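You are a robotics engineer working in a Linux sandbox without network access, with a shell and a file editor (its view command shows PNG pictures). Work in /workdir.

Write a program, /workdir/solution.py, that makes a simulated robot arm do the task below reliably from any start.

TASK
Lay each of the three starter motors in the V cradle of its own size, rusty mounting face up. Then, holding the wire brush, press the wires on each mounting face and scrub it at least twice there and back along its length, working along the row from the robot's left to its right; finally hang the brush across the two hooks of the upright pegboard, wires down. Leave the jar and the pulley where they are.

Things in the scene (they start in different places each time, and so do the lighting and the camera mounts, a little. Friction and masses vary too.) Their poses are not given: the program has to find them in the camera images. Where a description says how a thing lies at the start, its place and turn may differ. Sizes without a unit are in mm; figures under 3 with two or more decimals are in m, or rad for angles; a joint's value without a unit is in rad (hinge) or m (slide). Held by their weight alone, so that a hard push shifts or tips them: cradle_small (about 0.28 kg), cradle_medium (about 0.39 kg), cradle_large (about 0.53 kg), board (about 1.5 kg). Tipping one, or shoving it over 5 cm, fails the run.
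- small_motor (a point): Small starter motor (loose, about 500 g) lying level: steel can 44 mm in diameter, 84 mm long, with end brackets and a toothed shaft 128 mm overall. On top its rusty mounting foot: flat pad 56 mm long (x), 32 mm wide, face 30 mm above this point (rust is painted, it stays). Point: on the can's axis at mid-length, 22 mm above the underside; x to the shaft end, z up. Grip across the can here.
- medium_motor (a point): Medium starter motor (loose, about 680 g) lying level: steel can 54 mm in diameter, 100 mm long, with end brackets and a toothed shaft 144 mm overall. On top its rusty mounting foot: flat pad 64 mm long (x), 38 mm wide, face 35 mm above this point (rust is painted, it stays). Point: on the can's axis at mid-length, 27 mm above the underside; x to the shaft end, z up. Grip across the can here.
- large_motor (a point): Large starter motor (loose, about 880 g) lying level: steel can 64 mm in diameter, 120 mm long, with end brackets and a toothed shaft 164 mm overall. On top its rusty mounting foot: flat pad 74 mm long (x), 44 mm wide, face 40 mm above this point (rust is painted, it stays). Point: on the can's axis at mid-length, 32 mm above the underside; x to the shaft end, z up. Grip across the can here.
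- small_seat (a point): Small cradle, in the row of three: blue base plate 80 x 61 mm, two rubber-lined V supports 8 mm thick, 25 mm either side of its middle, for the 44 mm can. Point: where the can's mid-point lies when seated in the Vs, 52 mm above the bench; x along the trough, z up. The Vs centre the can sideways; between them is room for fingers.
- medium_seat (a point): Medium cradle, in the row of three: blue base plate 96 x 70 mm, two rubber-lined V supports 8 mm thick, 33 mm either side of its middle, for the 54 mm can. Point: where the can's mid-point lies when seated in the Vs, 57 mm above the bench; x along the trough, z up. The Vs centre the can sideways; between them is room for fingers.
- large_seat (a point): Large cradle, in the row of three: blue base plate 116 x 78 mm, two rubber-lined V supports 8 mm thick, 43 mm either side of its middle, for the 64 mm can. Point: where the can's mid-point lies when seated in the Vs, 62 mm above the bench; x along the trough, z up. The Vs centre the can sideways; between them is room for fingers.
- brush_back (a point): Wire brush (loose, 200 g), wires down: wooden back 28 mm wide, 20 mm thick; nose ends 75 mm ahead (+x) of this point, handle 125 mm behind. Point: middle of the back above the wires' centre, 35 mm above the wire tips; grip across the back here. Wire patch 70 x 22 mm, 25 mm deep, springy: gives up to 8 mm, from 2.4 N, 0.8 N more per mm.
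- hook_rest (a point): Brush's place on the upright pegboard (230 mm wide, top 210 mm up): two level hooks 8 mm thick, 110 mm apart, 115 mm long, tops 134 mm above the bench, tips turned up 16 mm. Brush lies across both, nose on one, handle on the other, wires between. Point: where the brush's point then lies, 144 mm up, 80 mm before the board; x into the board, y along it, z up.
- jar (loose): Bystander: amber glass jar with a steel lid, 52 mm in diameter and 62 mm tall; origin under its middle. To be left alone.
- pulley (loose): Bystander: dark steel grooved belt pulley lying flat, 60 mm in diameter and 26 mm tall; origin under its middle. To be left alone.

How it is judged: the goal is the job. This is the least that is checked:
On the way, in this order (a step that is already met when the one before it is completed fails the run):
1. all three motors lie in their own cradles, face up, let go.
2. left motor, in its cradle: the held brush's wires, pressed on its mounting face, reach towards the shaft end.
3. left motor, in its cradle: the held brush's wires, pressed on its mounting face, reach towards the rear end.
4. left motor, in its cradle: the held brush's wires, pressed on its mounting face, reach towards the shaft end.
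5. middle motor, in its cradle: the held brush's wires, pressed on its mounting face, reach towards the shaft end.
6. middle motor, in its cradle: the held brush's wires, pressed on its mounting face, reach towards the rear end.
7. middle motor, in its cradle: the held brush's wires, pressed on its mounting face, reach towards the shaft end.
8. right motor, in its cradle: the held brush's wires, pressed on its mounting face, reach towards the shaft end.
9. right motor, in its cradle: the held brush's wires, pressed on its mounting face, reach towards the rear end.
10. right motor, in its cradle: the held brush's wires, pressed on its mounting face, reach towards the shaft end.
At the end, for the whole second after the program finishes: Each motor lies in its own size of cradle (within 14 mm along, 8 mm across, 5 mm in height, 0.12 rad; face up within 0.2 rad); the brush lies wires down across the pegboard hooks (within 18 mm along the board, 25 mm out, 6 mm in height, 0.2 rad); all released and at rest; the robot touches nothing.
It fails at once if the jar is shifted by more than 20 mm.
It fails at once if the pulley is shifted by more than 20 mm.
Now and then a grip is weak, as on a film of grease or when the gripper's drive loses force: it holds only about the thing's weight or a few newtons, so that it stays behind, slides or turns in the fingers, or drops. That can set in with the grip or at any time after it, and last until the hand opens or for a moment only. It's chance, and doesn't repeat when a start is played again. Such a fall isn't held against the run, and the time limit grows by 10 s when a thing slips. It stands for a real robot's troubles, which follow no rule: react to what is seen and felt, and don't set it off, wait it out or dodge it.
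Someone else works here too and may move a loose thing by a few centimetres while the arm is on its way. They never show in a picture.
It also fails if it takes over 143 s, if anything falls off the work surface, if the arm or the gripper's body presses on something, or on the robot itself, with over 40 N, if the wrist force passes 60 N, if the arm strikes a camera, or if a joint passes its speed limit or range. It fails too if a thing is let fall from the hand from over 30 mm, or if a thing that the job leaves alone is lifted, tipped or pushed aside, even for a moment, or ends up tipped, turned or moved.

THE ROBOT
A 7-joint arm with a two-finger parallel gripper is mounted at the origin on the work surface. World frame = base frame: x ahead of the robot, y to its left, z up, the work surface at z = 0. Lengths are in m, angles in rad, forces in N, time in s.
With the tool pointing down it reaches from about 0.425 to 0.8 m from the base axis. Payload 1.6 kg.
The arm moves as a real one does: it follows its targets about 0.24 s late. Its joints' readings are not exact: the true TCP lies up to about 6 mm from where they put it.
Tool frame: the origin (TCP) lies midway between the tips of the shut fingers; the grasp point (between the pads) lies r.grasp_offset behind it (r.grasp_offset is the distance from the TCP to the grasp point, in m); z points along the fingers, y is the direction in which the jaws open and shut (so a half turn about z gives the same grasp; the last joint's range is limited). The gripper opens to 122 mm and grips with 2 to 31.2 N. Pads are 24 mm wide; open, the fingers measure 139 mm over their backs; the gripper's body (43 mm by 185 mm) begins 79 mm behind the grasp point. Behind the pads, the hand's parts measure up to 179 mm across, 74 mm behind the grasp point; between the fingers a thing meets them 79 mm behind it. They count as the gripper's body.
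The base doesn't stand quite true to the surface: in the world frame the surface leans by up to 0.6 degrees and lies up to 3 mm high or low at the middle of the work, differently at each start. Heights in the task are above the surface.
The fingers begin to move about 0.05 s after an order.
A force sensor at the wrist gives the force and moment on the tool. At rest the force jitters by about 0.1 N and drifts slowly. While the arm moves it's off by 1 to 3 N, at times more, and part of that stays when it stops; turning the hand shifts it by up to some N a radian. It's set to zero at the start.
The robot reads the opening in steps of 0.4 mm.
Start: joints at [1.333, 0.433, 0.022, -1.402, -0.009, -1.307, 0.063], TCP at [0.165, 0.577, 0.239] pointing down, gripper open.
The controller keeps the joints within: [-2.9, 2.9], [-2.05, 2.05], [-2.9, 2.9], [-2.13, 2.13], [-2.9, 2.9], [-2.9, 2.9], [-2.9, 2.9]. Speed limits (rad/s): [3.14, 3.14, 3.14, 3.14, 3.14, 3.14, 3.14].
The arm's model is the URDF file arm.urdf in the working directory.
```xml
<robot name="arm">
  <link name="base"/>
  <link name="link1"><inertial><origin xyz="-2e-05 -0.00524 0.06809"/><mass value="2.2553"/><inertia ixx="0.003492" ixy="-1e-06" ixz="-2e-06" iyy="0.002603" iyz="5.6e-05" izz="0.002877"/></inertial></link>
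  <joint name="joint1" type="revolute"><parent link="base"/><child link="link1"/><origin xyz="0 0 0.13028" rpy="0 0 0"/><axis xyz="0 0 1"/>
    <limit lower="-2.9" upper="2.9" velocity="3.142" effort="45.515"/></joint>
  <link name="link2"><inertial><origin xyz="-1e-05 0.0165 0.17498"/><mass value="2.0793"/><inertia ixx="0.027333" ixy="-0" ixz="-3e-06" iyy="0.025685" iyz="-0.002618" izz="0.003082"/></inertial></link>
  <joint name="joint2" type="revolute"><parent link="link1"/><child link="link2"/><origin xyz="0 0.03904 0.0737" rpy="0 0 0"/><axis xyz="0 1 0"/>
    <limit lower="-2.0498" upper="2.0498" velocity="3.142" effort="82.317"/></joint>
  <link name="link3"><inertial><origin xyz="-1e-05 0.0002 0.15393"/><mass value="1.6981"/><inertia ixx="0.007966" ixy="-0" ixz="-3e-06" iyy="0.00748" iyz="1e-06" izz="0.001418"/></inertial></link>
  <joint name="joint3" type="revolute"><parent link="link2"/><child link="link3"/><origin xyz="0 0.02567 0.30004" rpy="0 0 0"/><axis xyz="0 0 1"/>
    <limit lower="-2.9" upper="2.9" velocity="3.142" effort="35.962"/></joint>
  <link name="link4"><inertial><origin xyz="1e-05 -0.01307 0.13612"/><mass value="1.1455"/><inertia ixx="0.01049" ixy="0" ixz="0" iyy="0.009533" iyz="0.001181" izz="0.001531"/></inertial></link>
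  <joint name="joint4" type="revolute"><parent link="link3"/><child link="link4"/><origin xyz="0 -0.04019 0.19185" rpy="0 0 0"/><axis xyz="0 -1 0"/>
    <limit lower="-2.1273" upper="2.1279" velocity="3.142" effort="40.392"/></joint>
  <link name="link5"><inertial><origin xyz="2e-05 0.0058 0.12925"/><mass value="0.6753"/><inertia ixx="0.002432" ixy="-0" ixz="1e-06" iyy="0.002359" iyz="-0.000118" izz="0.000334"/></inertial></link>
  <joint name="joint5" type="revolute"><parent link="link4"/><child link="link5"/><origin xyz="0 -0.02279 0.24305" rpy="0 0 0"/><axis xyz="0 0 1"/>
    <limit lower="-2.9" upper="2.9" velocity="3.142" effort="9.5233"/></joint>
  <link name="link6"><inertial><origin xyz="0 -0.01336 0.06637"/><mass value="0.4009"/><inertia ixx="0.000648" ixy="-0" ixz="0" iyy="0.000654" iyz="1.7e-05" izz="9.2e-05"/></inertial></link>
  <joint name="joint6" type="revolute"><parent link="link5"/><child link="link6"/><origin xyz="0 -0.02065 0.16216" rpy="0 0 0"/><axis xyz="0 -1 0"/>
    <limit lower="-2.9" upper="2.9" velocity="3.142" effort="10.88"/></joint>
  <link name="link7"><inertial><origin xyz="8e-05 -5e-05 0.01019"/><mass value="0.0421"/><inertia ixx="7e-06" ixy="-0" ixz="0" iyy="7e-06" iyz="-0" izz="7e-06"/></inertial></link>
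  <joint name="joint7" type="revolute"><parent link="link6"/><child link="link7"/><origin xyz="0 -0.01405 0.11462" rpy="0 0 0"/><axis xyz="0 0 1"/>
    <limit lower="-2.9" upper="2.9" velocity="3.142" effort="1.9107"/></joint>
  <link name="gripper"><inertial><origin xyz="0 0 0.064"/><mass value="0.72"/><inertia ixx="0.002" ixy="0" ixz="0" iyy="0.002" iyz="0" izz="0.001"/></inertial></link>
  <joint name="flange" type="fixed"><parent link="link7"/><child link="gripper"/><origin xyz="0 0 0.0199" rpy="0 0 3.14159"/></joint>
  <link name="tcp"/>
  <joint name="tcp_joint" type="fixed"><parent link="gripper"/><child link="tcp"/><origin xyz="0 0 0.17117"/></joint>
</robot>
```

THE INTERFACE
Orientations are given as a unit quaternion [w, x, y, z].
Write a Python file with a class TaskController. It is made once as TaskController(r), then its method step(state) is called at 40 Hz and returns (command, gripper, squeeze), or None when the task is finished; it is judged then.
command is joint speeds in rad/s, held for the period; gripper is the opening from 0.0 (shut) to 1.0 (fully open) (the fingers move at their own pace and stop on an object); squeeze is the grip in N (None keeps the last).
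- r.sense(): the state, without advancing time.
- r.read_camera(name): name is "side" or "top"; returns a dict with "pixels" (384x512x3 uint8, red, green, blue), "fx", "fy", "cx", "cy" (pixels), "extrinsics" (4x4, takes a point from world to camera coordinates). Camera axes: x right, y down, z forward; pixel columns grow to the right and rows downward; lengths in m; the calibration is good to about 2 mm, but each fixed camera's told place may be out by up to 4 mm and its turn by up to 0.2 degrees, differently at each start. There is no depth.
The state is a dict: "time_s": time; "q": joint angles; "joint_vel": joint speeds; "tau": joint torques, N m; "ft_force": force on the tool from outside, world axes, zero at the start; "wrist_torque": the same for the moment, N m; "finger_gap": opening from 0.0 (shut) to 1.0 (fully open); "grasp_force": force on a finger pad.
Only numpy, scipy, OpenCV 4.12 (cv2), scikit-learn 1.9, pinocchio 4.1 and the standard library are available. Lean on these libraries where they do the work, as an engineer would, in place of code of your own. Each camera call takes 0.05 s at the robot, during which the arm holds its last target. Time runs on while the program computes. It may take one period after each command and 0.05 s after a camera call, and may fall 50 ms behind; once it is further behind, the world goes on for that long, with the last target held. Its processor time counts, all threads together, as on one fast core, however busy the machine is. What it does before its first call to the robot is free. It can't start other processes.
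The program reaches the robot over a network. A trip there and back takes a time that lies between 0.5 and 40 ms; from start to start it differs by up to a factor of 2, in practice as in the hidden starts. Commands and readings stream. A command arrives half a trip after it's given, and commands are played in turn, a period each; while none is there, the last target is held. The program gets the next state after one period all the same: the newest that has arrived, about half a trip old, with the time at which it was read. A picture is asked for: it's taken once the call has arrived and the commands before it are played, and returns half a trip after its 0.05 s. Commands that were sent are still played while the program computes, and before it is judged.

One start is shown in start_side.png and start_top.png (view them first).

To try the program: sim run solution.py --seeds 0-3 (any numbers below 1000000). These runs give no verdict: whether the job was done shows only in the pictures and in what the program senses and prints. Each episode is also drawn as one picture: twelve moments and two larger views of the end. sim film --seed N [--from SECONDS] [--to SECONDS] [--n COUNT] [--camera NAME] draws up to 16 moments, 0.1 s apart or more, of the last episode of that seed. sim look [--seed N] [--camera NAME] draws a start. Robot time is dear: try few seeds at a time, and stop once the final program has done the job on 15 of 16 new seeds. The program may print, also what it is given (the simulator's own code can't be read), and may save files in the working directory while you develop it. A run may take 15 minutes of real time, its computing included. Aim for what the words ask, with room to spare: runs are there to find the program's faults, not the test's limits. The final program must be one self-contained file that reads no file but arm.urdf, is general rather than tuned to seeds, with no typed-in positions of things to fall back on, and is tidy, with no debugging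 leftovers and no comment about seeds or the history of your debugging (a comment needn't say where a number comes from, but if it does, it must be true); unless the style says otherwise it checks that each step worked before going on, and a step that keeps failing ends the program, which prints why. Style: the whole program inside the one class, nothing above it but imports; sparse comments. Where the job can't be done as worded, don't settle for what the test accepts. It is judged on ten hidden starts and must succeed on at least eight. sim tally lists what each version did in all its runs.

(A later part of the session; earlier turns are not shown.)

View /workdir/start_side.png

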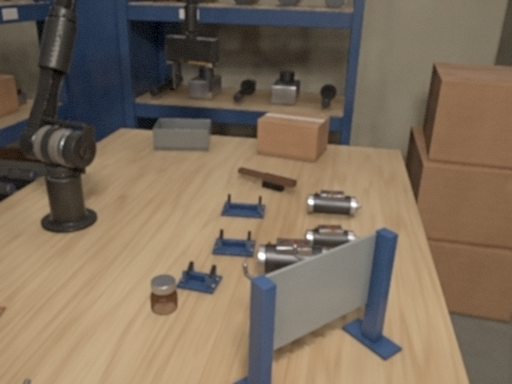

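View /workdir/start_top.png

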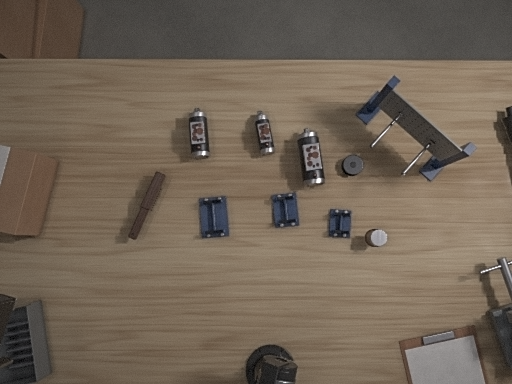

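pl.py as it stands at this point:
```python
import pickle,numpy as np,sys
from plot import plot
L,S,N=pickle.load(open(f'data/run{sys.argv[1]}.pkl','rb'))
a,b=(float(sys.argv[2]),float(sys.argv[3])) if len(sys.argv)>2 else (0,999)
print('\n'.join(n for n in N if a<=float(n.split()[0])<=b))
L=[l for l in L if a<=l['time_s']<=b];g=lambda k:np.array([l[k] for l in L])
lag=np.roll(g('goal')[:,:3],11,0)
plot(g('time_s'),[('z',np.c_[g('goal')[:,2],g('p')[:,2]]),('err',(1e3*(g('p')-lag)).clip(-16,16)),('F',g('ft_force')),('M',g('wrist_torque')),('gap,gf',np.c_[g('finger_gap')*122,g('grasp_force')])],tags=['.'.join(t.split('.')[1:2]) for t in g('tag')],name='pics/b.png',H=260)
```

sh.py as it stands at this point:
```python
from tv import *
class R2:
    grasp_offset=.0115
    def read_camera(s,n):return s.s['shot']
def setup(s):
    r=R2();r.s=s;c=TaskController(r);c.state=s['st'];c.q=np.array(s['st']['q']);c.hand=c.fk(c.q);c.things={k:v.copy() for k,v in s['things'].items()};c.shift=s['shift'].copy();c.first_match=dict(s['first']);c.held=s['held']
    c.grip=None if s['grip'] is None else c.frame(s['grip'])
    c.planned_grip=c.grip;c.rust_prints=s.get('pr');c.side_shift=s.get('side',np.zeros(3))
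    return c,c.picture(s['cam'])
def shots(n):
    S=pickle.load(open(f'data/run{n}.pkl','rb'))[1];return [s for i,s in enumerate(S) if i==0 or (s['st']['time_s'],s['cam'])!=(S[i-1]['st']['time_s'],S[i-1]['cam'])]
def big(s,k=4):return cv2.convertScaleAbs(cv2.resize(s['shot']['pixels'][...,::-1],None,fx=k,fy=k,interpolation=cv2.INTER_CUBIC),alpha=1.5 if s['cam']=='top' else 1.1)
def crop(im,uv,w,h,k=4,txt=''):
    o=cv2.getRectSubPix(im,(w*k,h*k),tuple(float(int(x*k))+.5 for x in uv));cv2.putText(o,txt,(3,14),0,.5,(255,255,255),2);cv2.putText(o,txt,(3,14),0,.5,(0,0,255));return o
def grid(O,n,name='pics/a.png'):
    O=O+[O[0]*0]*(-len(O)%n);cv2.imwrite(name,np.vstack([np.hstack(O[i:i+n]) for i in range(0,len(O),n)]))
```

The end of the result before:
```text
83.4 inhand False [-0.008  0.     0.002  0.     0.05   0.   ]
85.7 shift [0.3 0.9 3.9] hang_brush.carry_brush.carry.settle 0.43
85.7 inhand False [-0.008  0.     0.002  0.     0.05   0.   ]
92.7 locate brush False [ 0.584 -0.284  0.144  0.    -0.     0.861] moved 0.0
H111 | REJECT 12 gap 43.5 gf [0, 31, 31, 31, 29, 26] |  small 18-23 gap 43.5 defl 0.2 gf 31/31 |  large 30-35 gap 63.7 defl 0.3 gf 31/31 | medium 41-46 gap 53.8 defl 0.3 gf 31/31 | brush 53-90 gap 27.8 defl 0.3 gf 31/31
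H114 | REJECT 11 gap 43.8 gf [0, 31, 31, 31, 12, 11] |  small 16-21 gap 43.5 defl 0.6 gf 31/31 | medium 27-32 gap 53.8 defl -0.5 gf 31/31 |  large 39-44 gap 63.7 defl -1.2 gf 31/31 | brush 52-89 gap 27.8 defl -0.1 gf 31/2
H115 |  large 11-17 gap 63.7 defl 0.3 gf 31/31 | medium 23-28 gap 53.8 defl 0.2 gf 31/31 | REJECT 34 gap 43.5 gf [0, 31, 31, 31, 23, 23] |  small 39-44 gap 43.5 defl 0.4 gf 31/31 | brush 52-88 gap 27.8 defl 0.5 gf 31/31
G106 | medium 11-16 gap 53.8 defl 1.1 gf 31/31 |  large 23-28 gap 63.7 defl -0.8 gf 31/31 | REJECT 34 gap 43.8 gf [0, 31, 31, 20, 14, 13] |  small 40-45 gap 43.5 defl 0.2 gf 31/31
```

```bash
cd /workdir && python pl.py 114 82 92 >/dev/null; sim film --seed 114 --from 85.5 --to 91 --n 16 --camera side
```

View /workdir/pics/b.png

```text
picture: /workdir/pics/part_2_114.png
```

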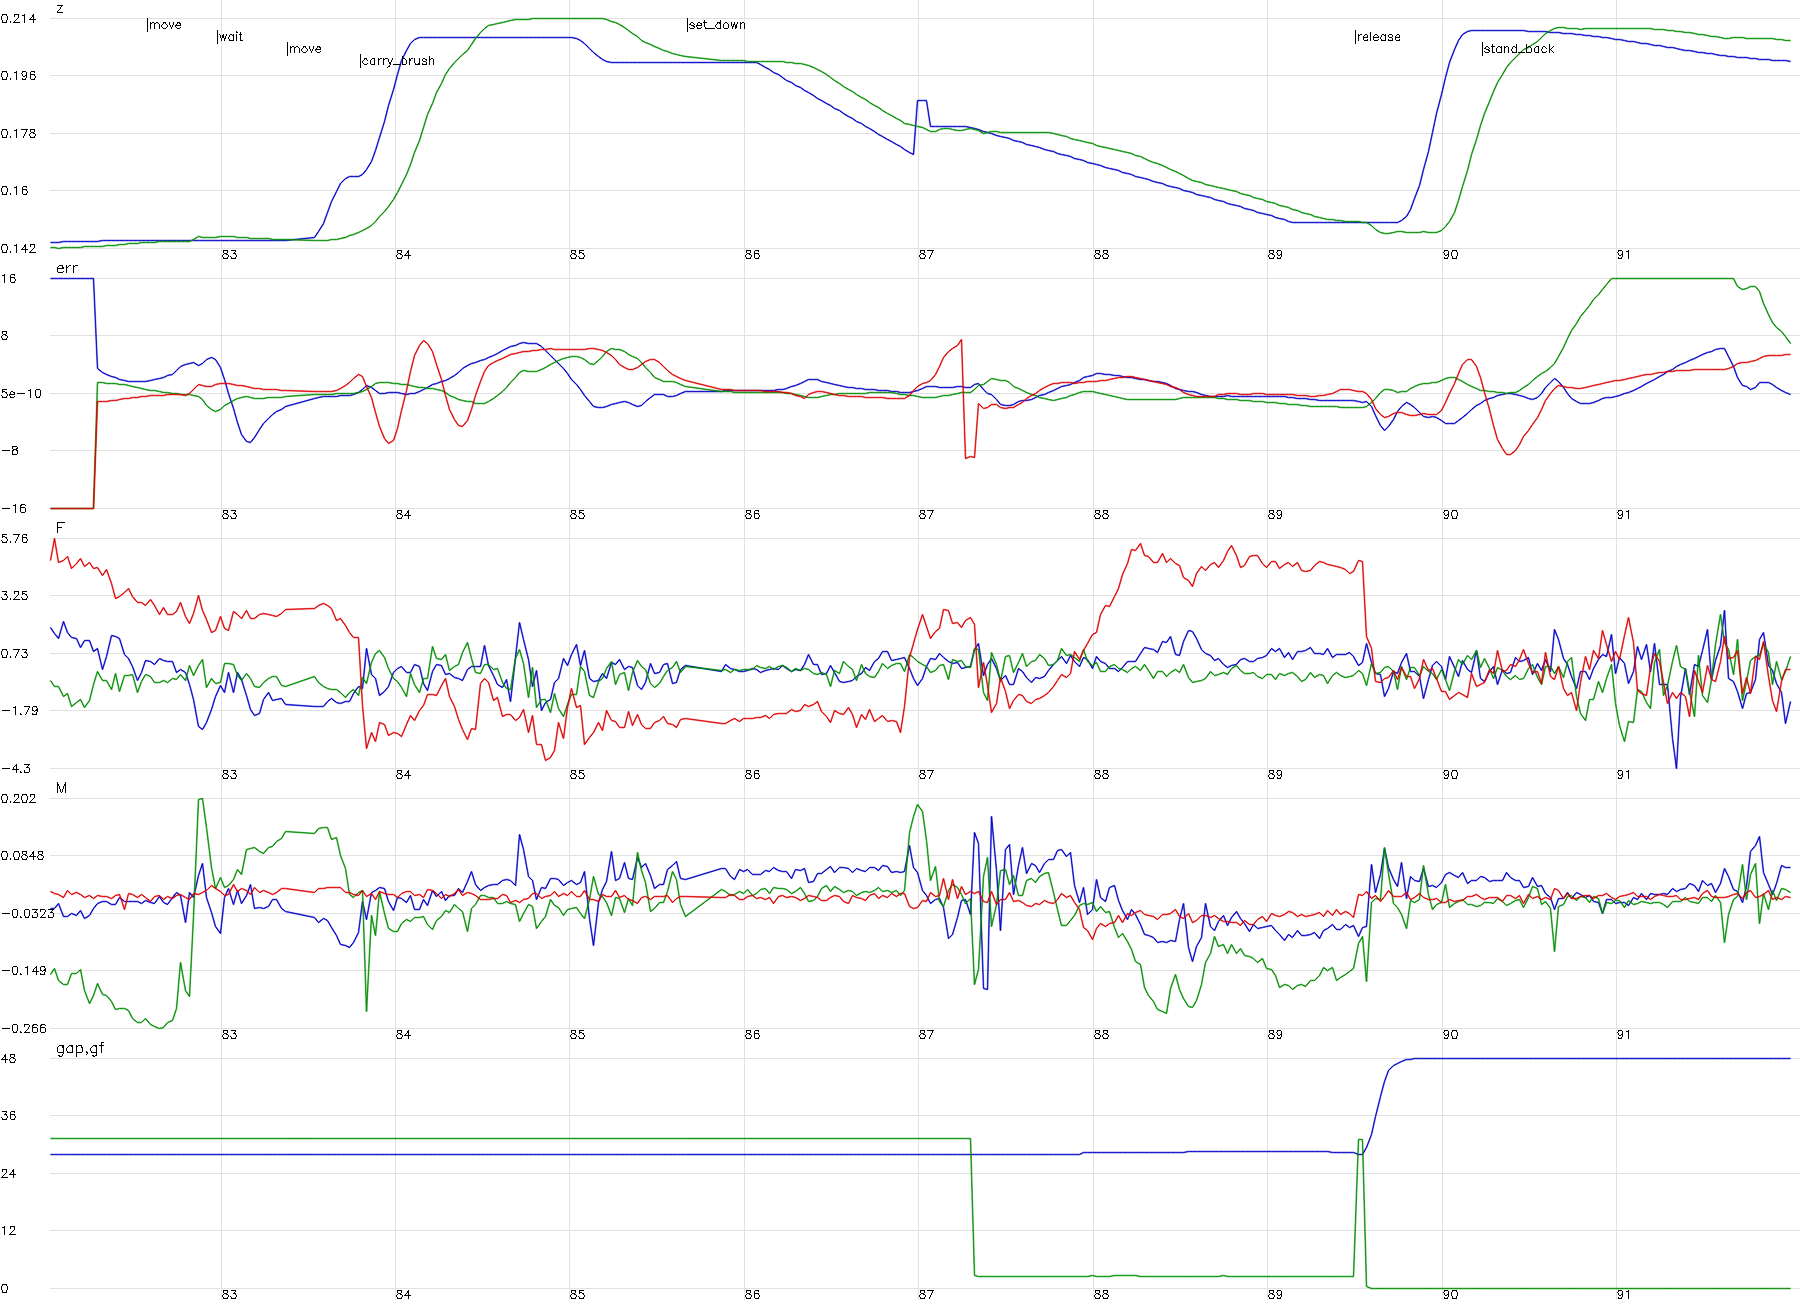

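View /workdir/pics/part_2_114.png

```bash
cd /workdir && cat > t20.py <<'E'
from sh import *
O=[]
def boxes(c,v,im,n,k,col):
    f=c.frame(c.things[n])
    for b in c.shape(n):
        p=(c.project(v,c.corners(f,[b]))+.5)*k;cv2.polylines(im,[cv2.convexHull(p.astype(np.int32))],True,col)
for cam,t in (('top',0),('top',85.5),('top',92),('side',83),('side',85.5)):
    s=[s for s in shots('H114') if s['cam']==cam and s['st']['time_s']>=t and s['things']][0];c,v=setup(s);im=big(s,4)
    print(c.things['board'],c.first_match['board'])
    boxes(c,v,im,'board',4,(0,255,255))
    if c.held:draw(c,v,im,'brush',c.pose_of(c.as_seen(c.hand)*c.grip.inverse()),4)
    O.append(crop(im,c.project(v,c.things['board'][:3]+(.02,-.02,0)),150,150,4,str(t)))
grid(O,3)
E
OMP_NUM_THREADS=1 python t20.py
```

View /workdir/pics/a.png

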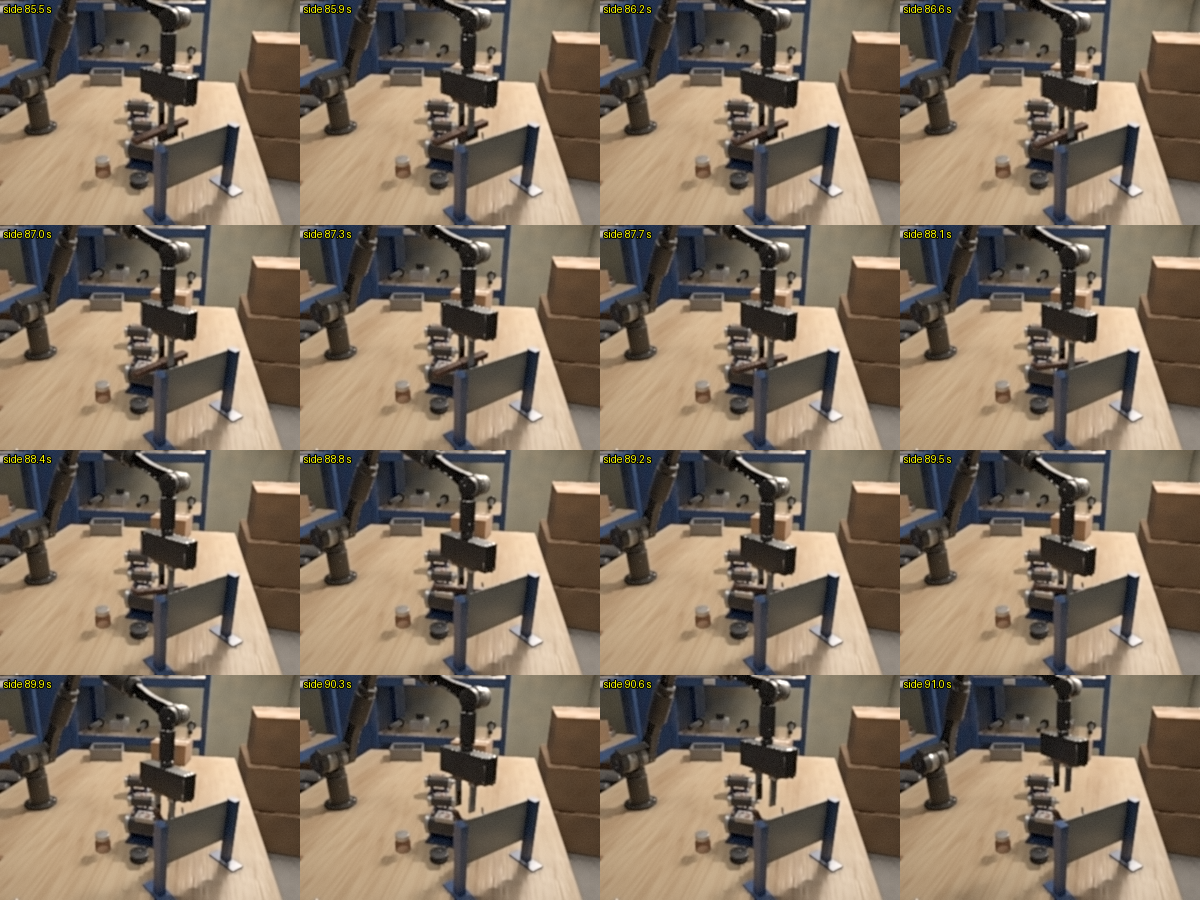

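```text
[ 0.584 -0.284  0.144  0.     0.    -0.709] 0.43134250549567243
[ 0.584 -0.284  0.144  0.     0.    -0.709] 0.43134250549567243
[ 0.584 -0.284  0.144  0.     0.    -0.709] 0.43134250549567243
[ 0.584 -0.284  0.144  0.     0.    -0.709] 0.43134250549567243
[ 0.584 -0.284  0.144  0.     0.    -0.709] 0.43134250549567243
```

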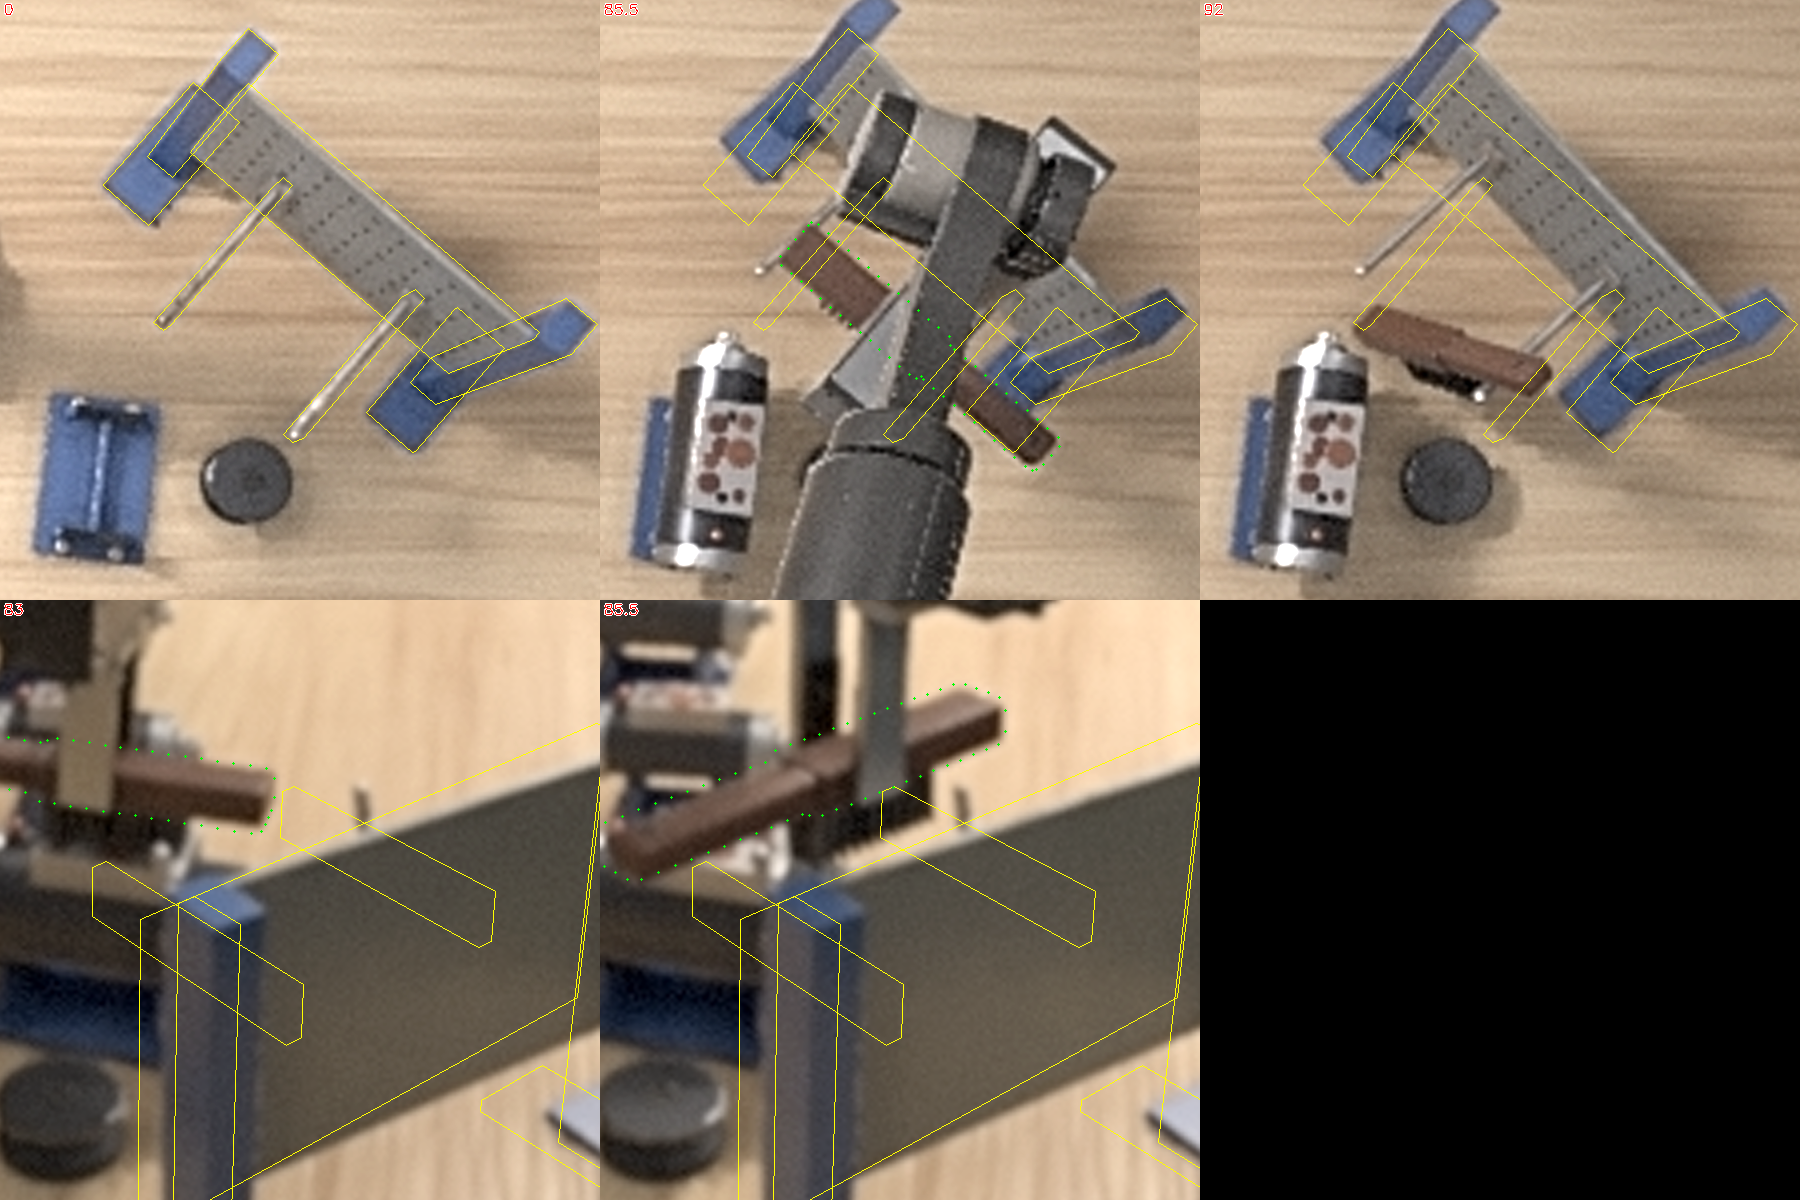

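```bash
cd /workdir && cat > t21.py <<'E'
from sh import *
for n in sys.argv[1:]:
  last=np.zeros(3);out=[]
  for s in shots(n):
    if s['cam']!='top' or not s['things']:continue
    c,v=setup(s);p=c.things['board']
    if not out:p0=p.copy();out=['']
    sh=c.visible_edges(v,'board',p)[1]
    q,m=c.refine(v,'board',p)
    if m<.8*c.first_match['board']:q,m=c.refine(v,'board',c.search(v,'board',p[:3]+c.grid(.048,.004),p[5]+np.arange(-6,7)*.05,1)[0])
    d=(q-p0)[[0,1,5]]*1e3
    if any(abs(d-last)>(2,2,15)):out.append('%.1f %s %s sh %.2f m %.2f'%(s['st']['time_s'],s['tag'][:10],d.round(),sh,m/c.first_match['board']));last=d
  print(n,*out,sep=' | ')
E
OMP_NUM_THREADS=1 python t21.py C5 C6 C7 C8 D9 D11 E15 F16 F19 F35 F41 G10{0..7} H106 H108 H109 H11{0..5}; python pl.py 114 20 47
```

View /workdir/pics/b.png

```text
C5 |  | 96.2 hang_brush [  3.   4. -23.] sh 0.51 m 0.83 | 101.9 hang_brush [-0. -1. 10.] sh 1.00 m 0.98
C6 |  | 96.5 hang_brush [-1. -3. 16.] sh 1.00 m 0.93
C7 |  | 92.7 hang_brush [-0.  2. -3.] sh 0.59 m 1.07 | 98.2 hang_brush [-1. -3. 19.] sh 1.00 m 0.95
C8 |  | 29.9 pick.settl [-0.  2.  2.] sh 0.58 m 0.97 | 36.4 seat.carry [-1.  0.  1.] sh 1.00 m 1.00
D9 |  | 104.4 hang_brush [ 1. -2. 18.] sh 0.51 m 0.88
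D11 |  | 89.7 hang_brush [-2. -2. 21.] sh 0.53 m 0.93
E15 |  | 97.3 hang_brush [  2.   2. -14.] sh 0.59 m 1.00 | 103.8 hang_brush [-1. -1. 12.] sh 1.00 m 0.91
F16 |  | 94.9 hang_brush [-2.  3.  2.] sh 0.56 m 1.03 | 100.9 hang_brush [-1. -3. 33.] sh 1.00 m 0.92
F19 |  | 113.0 hang_brush [ 1.  3. -9.] sh 0.58 m 1.04 | 119.0 hang_brush [-0. -1.  3.] sh 1.00 m 0.95
F35 |  | 132.5 hang_brush [-1. -0. 16.] sh 0.51 m 0.96
F41 |  | 98.1 hang_brush [-2. -1. 14.] sh 0.60 m 0.99
G100 |  | 79.9 hang_brush [ -0.   0. -18.] sh 0.59 m 0.89 | 86.1 hang_brush [ 1. -3. 17.] sh 1.00 m 0.94
G101 |  | 87.3 hang_brush [ -0.   1. -17.] sh 1.00 m 0.95
G102 | 
G103 |  | 88.7 hang_brush [ 1. -2.  8.] sh 1.00 m 0.97
G104 |  | 87.1 hang_brush [ 1. -2. 10.] sh 1.00 m 1.00
G105 |  | 81.9 hang_brush [ 0. -2. 11.] sh 0.60 m 1.10
G106 |  | 18.8 pick.settl [-0.  2.  1.] sh 0.80 m 0.85 | 30.2 pick.settl [ 1.  0. -3.] sh 1.00 m 1.00
G107 |  | 79.8 hang_brush [  1.   2. -16.] sh 0.54 m 0.89 | 85.8 hang_brush [-1. -3. 28.] sh 1.00 m 0.91
H106 |  | 82.1 hang_brush [  3.   2. -12.] sh 0.61 m 0.87 | 88.2 hang_brush [-0.  0.  0.] sh 1.00 m 0.97
H108 |  | 90.2 hang_brush [-1. -3. 20.] sh 1.00 m 0.93
H109 |  | 79.3 hang_brush [  4.   4. -18.] sh 0.53 m 0.91 | 84.8 hang_brush [  0.   2. -16.] sh 1.00 m 0.97
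H110 |  | 90.1 hang_brush [-1.  4. -1.] sh 0.55 m 0.96 | 96.2 hang_brush [-0. -1.  9.] sh 1.00 m 0.96
H111 |  | 37.3 pick.settl [-2.  1. 12.] sh 0.91 m 0.98 | 44.1 seat.carry [-0.  0. -0.] sh 1.00 m 1.00
H112 |  | 81.0 hang_brush [  1.   3. -17.] sh 0.53 m 1.03 | 86.8 hang_brush [-1. -2. 18.] sh 1.00 m 0.94
H113 |  | 82.5 hang_brush [-1. -2. 12.] sh 0.65 m 0.99
H114 |  | 85.7 hang_brush [  26.    1. -110.] sh 0.60 m 1.08
H115 |  | 85.5 hang_brush [-0.  2. -6.] sh 0.64 m 1.06 | 91.7 hang_brush [-1. -2. 16.] sh 1.00 m 0.93
23.4 shift [1.5 0.5 3.9] pick.settle 0.35
23.4 locate motor medium True [ 0.639 -0.076  0.027 -0.     0.     0.164] moved 0.6
30.2 shift [0.6 0.4 3.9] seat.carry.settle 0.31
34.7 shift [1.7 0.4 3.9] pick.settle 0.36
34.7 locate motor large True [ 0.629  0.245  0.032  0.     0.    -0.11 ] moved 1.3
42.5 shift [0.5 0.8 3.9] seat.carry.settle 0.35
```

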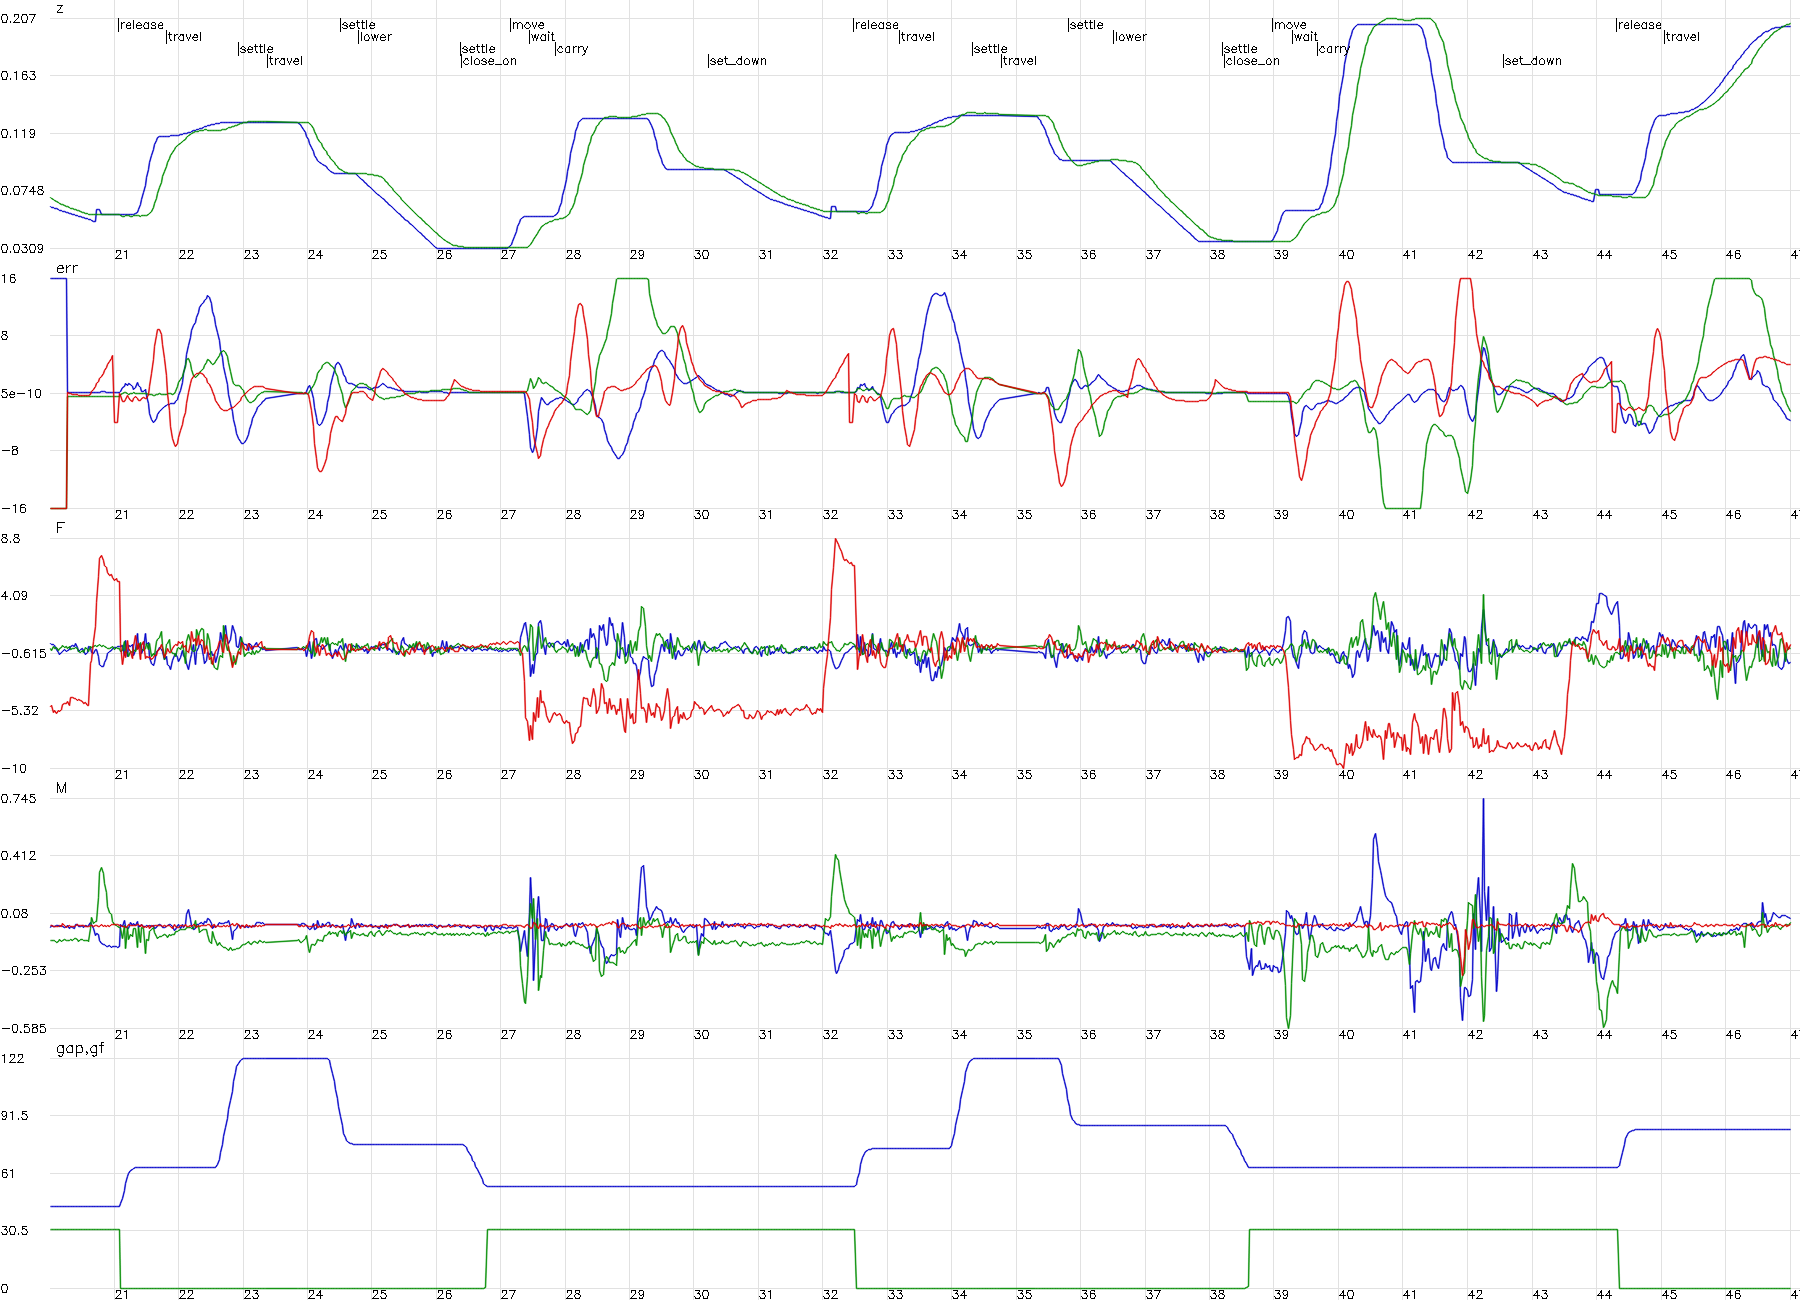

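```bash
cd /workdir && cat tg.py tl.py; cat > t22.py <<'E'
from sh import *
# actual clearance of hand + held thing to board/jar/pulley through the logs
for n in sys.argv[1:]:
    L,S,N=pickle.load(open(f'data/run{n}.pkl','rb'))
    S=[s for s in S if s['things'] and s['cam']=='top'];c,v=setup(S[0]);out={}
    for l in L[::2]:
        nx=[s for s in S if s['st']['time_s']>=l['time_s']-.01];s=nx[0] if nx else S[-1];c.shift=s['shift']
        h=c.as_seen(c.fk(np.array(l['q'])))
        if h.translation[1]>0:continue
        P={'hand':c.corners(h,c.hand_shape(l['finger_gap']*.122),.01)}
        if l['held']:
            g=[s for s in S if s['held']==l['held']]
            if g:P[l['held']]=c.corners(h*c.frame(g[0]['grip']).inverse(),c.shape(l['held']),.006)
        for k,p in P.items():
            for o in('board','jar','pulley'):
                d=c.distances(p,o).min()
                if d<.012 and d<out.get((k,o,l['tag'][:4]),(1,))[0] and not l['tag'].startswith('hang'):out[k,o,l['tag'][:4]]=(d,l['time_s'],l['tag'])
    print(n,*['%s-%s %.0fmm@%.1f %s'%(k[0],k[1],1e3*d,t,tag) for k,(d,t,tag) in out.items()],sep=' | ')
E
OMP_NUM_THREADS=1 python t22.py G10{0..7} H108 H109 H11{0..5} F16 F19 F35 F41; python pl.py 114 74 84 > /dev/null
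```

View /workdir/pics/b.png

```text
from sh import *
d=pickle.load(open('data/s9.pkl','rb'))
class R3:
    grasp_offset=.0115
    def read_camera(s,n):return dict(d['top'][0],pixels=s.im) if n=='top' else d['side'][0]
for i in range(3,83):
    r=R3();r.im=cv2.imread(f'pics/look_{i}.png')[...,::-1];c=TaskController(r);c.align_side_camera=lambda:0;c.step(d['st'])
    for n in ['motor '+z for z in c.MOTORS]+['brush']:
        if n=='brush':
            for z in c.MOTORS:c.things['motor '+z]=c.things['cradle '+z].copy()
        t=time.process_time();o=c.plan_grasp(n)
        if o[0]>3:
            H=c.frame(c.things[n])*o[1];b,*f=c.hand_shape(o[3])
            print(i+9,n,c.things[n][:2],round(o[0],1),c.pose_of(o[1])[3:],round(o[3]-o[2],3),[min((round(float(c.distances(c.corners(H,x,.005),k).min()*1e3)),k) for k in c.things if k!=n) for x in([b],f)],round(time.process_time()-t,2))
from sh import *
d=pickle.load(open('data/s9.pkl','rb'));O=[];M=[]
class R3:
    grasp_offset=.0115
    def read_camera(s,n):return dict(d['top'][0],pixels=s.im) if n=='top' else d['side'][0]
for i in range(3,83):
    r=R3();r.im=cv2.imread(f'pics/look_{i}.png')[...,::-1];c=TaskController(r);c.align_side_camera=lambda:0;t=time.process_time();c.step(d['st']);t=time.process_time()-t
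    m=list(c.first_match.values());T=c.things
    ok=len(m)==10 and all(abs(T['motor '+z][3])<.15 and abs(T['motor '+z][5])<.35 and .56<T['motor '+z][0]<.75 and -.2<T['motor '+z][1]<.33 and abs(T['cradle '+z][5])<.2 and abs(T['cradle '+z][1])<.28 for z in c.MOTORS) and abs(T['brush'][5])<.6 and T['jar'][0]<.5 and T['jar'][1]<-.18 and T['pulley'][1]<-.15
    if len(m)==10:M.append(m+[t]+list(T['board'][[0,1,5]]))
    v=c.picture('top');im=cv2.convertScaleAbs(cv2.resize(r.im[...,::-1],None,fx=2,fy=2,interpolation=cv2.INTER_CUBIC),alpha=1.3)
    for n,p in T.items():draw(c,v,im,n,p,2)
    O.append((ok*min(np.array(m)/[.42,.37,.36,.36,.52,.51,.49,.51,.3,.3][:len(m)],default=0),crop(im,(305,160),380,210,2,str(i+9))))
    if not ok:print(i+9,np.array(m),{k:p[[0,1,3,5]] for k,p in T.items()})
M=np.array(M);print(M.min(0),np.median(M,0),M.max(0),sep='\n')
O.sort(key=lambda o:o[0]);grid([o[1] for o in O[:8]],2)
G100
G101
G102 | motor medium-pulley 8mm@14.5 seat.set_down.move
G103
G104
G105
G106
G107
H108
H109
H110
H111 | hand-board 7mm@23.1 seat.release.move | hand-board 11mm@23.5 pick.travel.move
H112
H113
H114 | motor large-board 0mm@41.8 seat.carry.travel.move | hand-board 4mm@43.8 seat.set_down.lower | brush-board 0mm@76.9 scrub.stroke
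H115
F16
F19
F35 | motor medium-board 5mm@49.7 seat.carry.travel.move
F41
```

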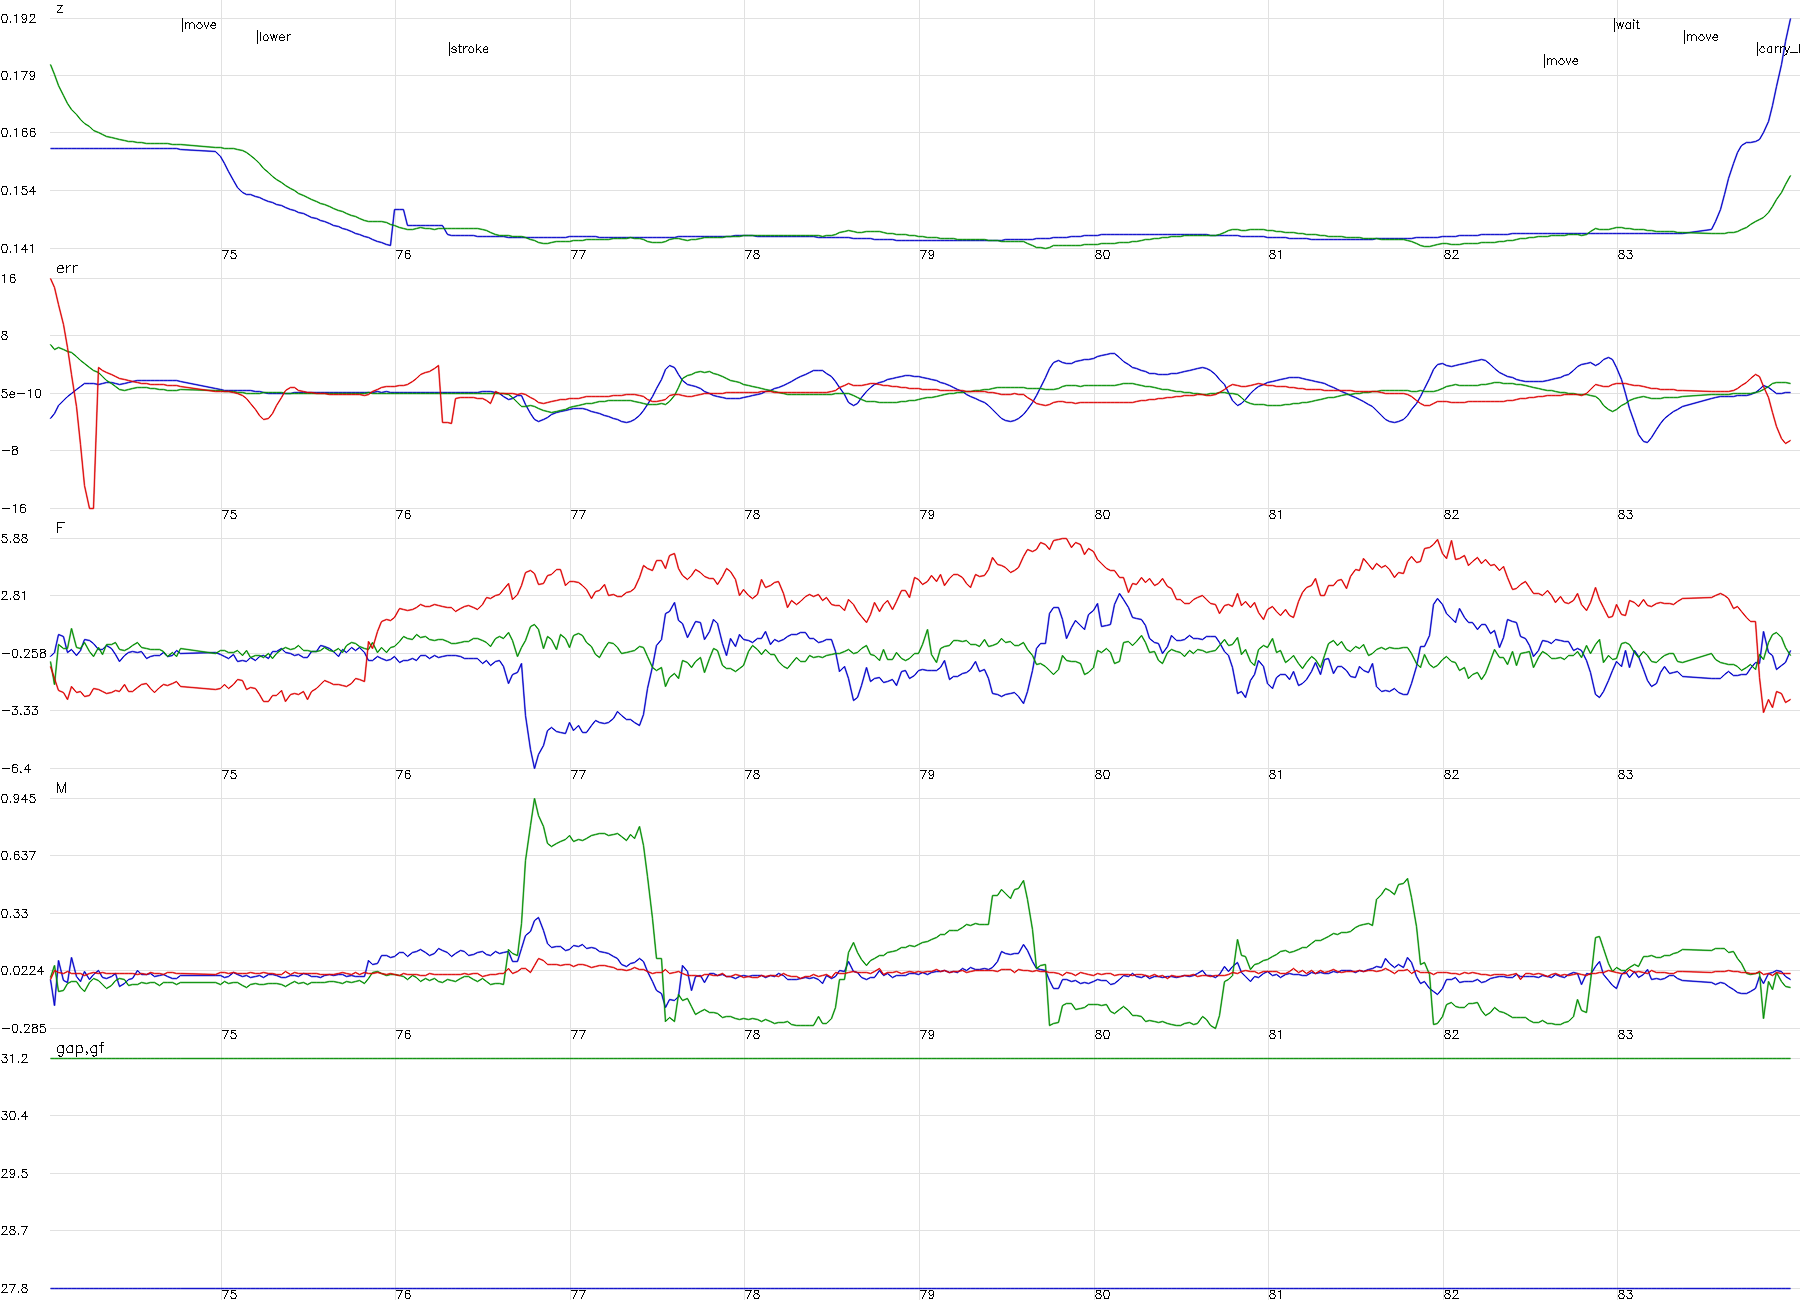

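```bash
cd /workdir && cat > t23.py <<'E'
from sh import *
d=pickle.load(open('data/s9.pkl','rb'))
class R3:
    grasp_offset=.0115
    def read_camera(s,n):return dict(d['top'][0],pixels=s.im) if n=='top' else d['side'][0]
Y={}
for i in range(3,83):
    r=R3();r.im=cv2.imread(f'pics/look_{i}.png')[...,::-1];c=TaskController(r);c.align_side_camera=lambda:0;c.step(d['st']);Y[i+9]=c.things
for n in [f'G{i}' for i in range(100,108)]+[f'H{i}' for i in range(108,116)]:
    Y[int(n[1:])]=[s for s in shots(n) if s['things']][0]['things']
pickle.dump(Y,open('data/layouts.pkl','wb'))
E
cat > t24.py <<'E'
from sh import *
d=pickle.load(open('data/s9.pkl','rb'));Y=pickle.load(open('data/layouts.pkl','rb'))
def mk(k):
    c=TaskController(R2());c.things={a:b.copy() for a,b in Y[k].items()};c.state=d['st'];c.q=np.array(d['st']['q']);c.hand=c.fk(c.q);return c
if __name__=='__main__':
  for k in Y:
    c=mk(k);z=min(c.MOTORS,key=lambda z:c.things['cradle '+z][1]);n='motor '+z;c.things[n]=c.things['cradle '+z].copy()
    F=c.on_face(z);reach=c.MOTORS[z]['pad'][0]/2;T=lambda *a:c.frame(list(a)+[0]*(6-len(a)))
    b=[c.distances(c.corners(F*T(x),c.shape('brush'),.004),'board').min()*1e3 for x in np.linspace(0,reach+.006,5)]
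    S=c.frame(c.things[n])
    m=min(c.distances(c.corners(S*T(0,0,h),c.shape(n),.004),'board').min() for h in np.arange(0,.12,.01))*1e3
    h=min(c.distances(c.corners(S*T(0,0,h,0,.05),c.hand_shape(2*c.MOTORS[z]['radius']+.02),.004),'board').min() for h in np.arange(0,.12,.01))*1e3
    hs=c.distances(c.corners(F*T(reach,0,0,0,.05),c.hand_shape(.028),.004),'board').min()*1e3
    by=min(c.distances(c.corners(S*T(0,0,0,0,.05),c.hand_shape(2*c.MOTORS[z]['radius']+.02),.004),o).min() for o in('jar','pulley'))*1e3
    tips=[S.actInv(c.frame(c.things['board']).act(np.array([-.035,y,0])))[:2]*1e3 for y in(.055,-.055)]
    if min(*b,m,h,hs,by)<16:print(k,z,'brush',np.round(b),'motor %.0f hand %.0f handscrub %.0f byst %.0f'%(m,h,hs,by),np.round(tips).ravel(),S.translation[:2])
E
OMP_NUM_THREADS=1 python t23.py; OMP_NUM_THREADS=1 python t24.py
```

```text
23 large brush [16. 16. 16. 16. 16.] motor 0 hand 4 handscrub 8 byst 33 [  36.  -37.  -39. -117.] [ 0.519 -0.195]
24 large brush [71. 61. 51. 41. 31.] motor 59 hand 39 handscrub 61 byst 9 [ 151.  -32.   69. -106.] [ 0.404 -0.209]
25 small brush [111. 108. 104. 102.  99.] motor 114 hand 100 handscrub 84 byst 11 [ 210.  -43.  130. -118.] [ 0.426 -0.206]
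38 medium brush [55. 46. 37. 28. 21.] motor 52 hand 15 handscrub 50 byst 73 [134. -29.  47. -97.] [ 0.486 -0.228]
46 large brush [39. 39. 39. 39. 39.] motor 21 hand 5 handscrub 31 byst 70 [  37.  -60.  -42. -137.] [ 0.521 -0.126]
48 medium brush [86. 86. 86. 86. 86.] motor 73 hand 7 handscrub 52 byst 23 [  25. -106.  -49. -188.] [ 0.479 -0.196]
57 medium brush [0. 0. 0. 0. 0.] motor 0 hand 0 handscrub 8 byst 53 [ 57.  -9. -26. -82.] [ 0.461 -0.219]
75 small brush [47. 39. 31. 22. 14.] motor 39 hand 3 handscrub 38 byst 91 [129.  -9.  35. -67.] [ 0.499 -0.204]
84 small brush [53. 47. 43. 38. 36.] motor 59 hand 13 handscrub 43 byst 51 [ 117.  -55.   23. -112.] [ 0.46  -0.153]
102 medium brush [61. 61. 61. 61. 61.] motor 48 hand 12 handscrub 50 byst 44 [  45.  -82.  -37. -155.] [ 0.475 -0.177]
104 medium brush [51. 42. 32. 23. 13.] motor 47 hand 28 handscrub 50 byst 20 [133. -17.  60. -99.] [ 0.484 -0.169]
111 small brush [82. 82. 82. 82. 82.] motor 74 hand 8 handscrub 41 byst 66 [  35. -102.  -42. -181.] [ 0.462 -0.147]
114 large brush [12.  1.  0.  0.  0.] motor 0 hand 5 handscrub 38 byst 18 [  94.  -10.   33. -101.] [ 0.502 -0.198]
```

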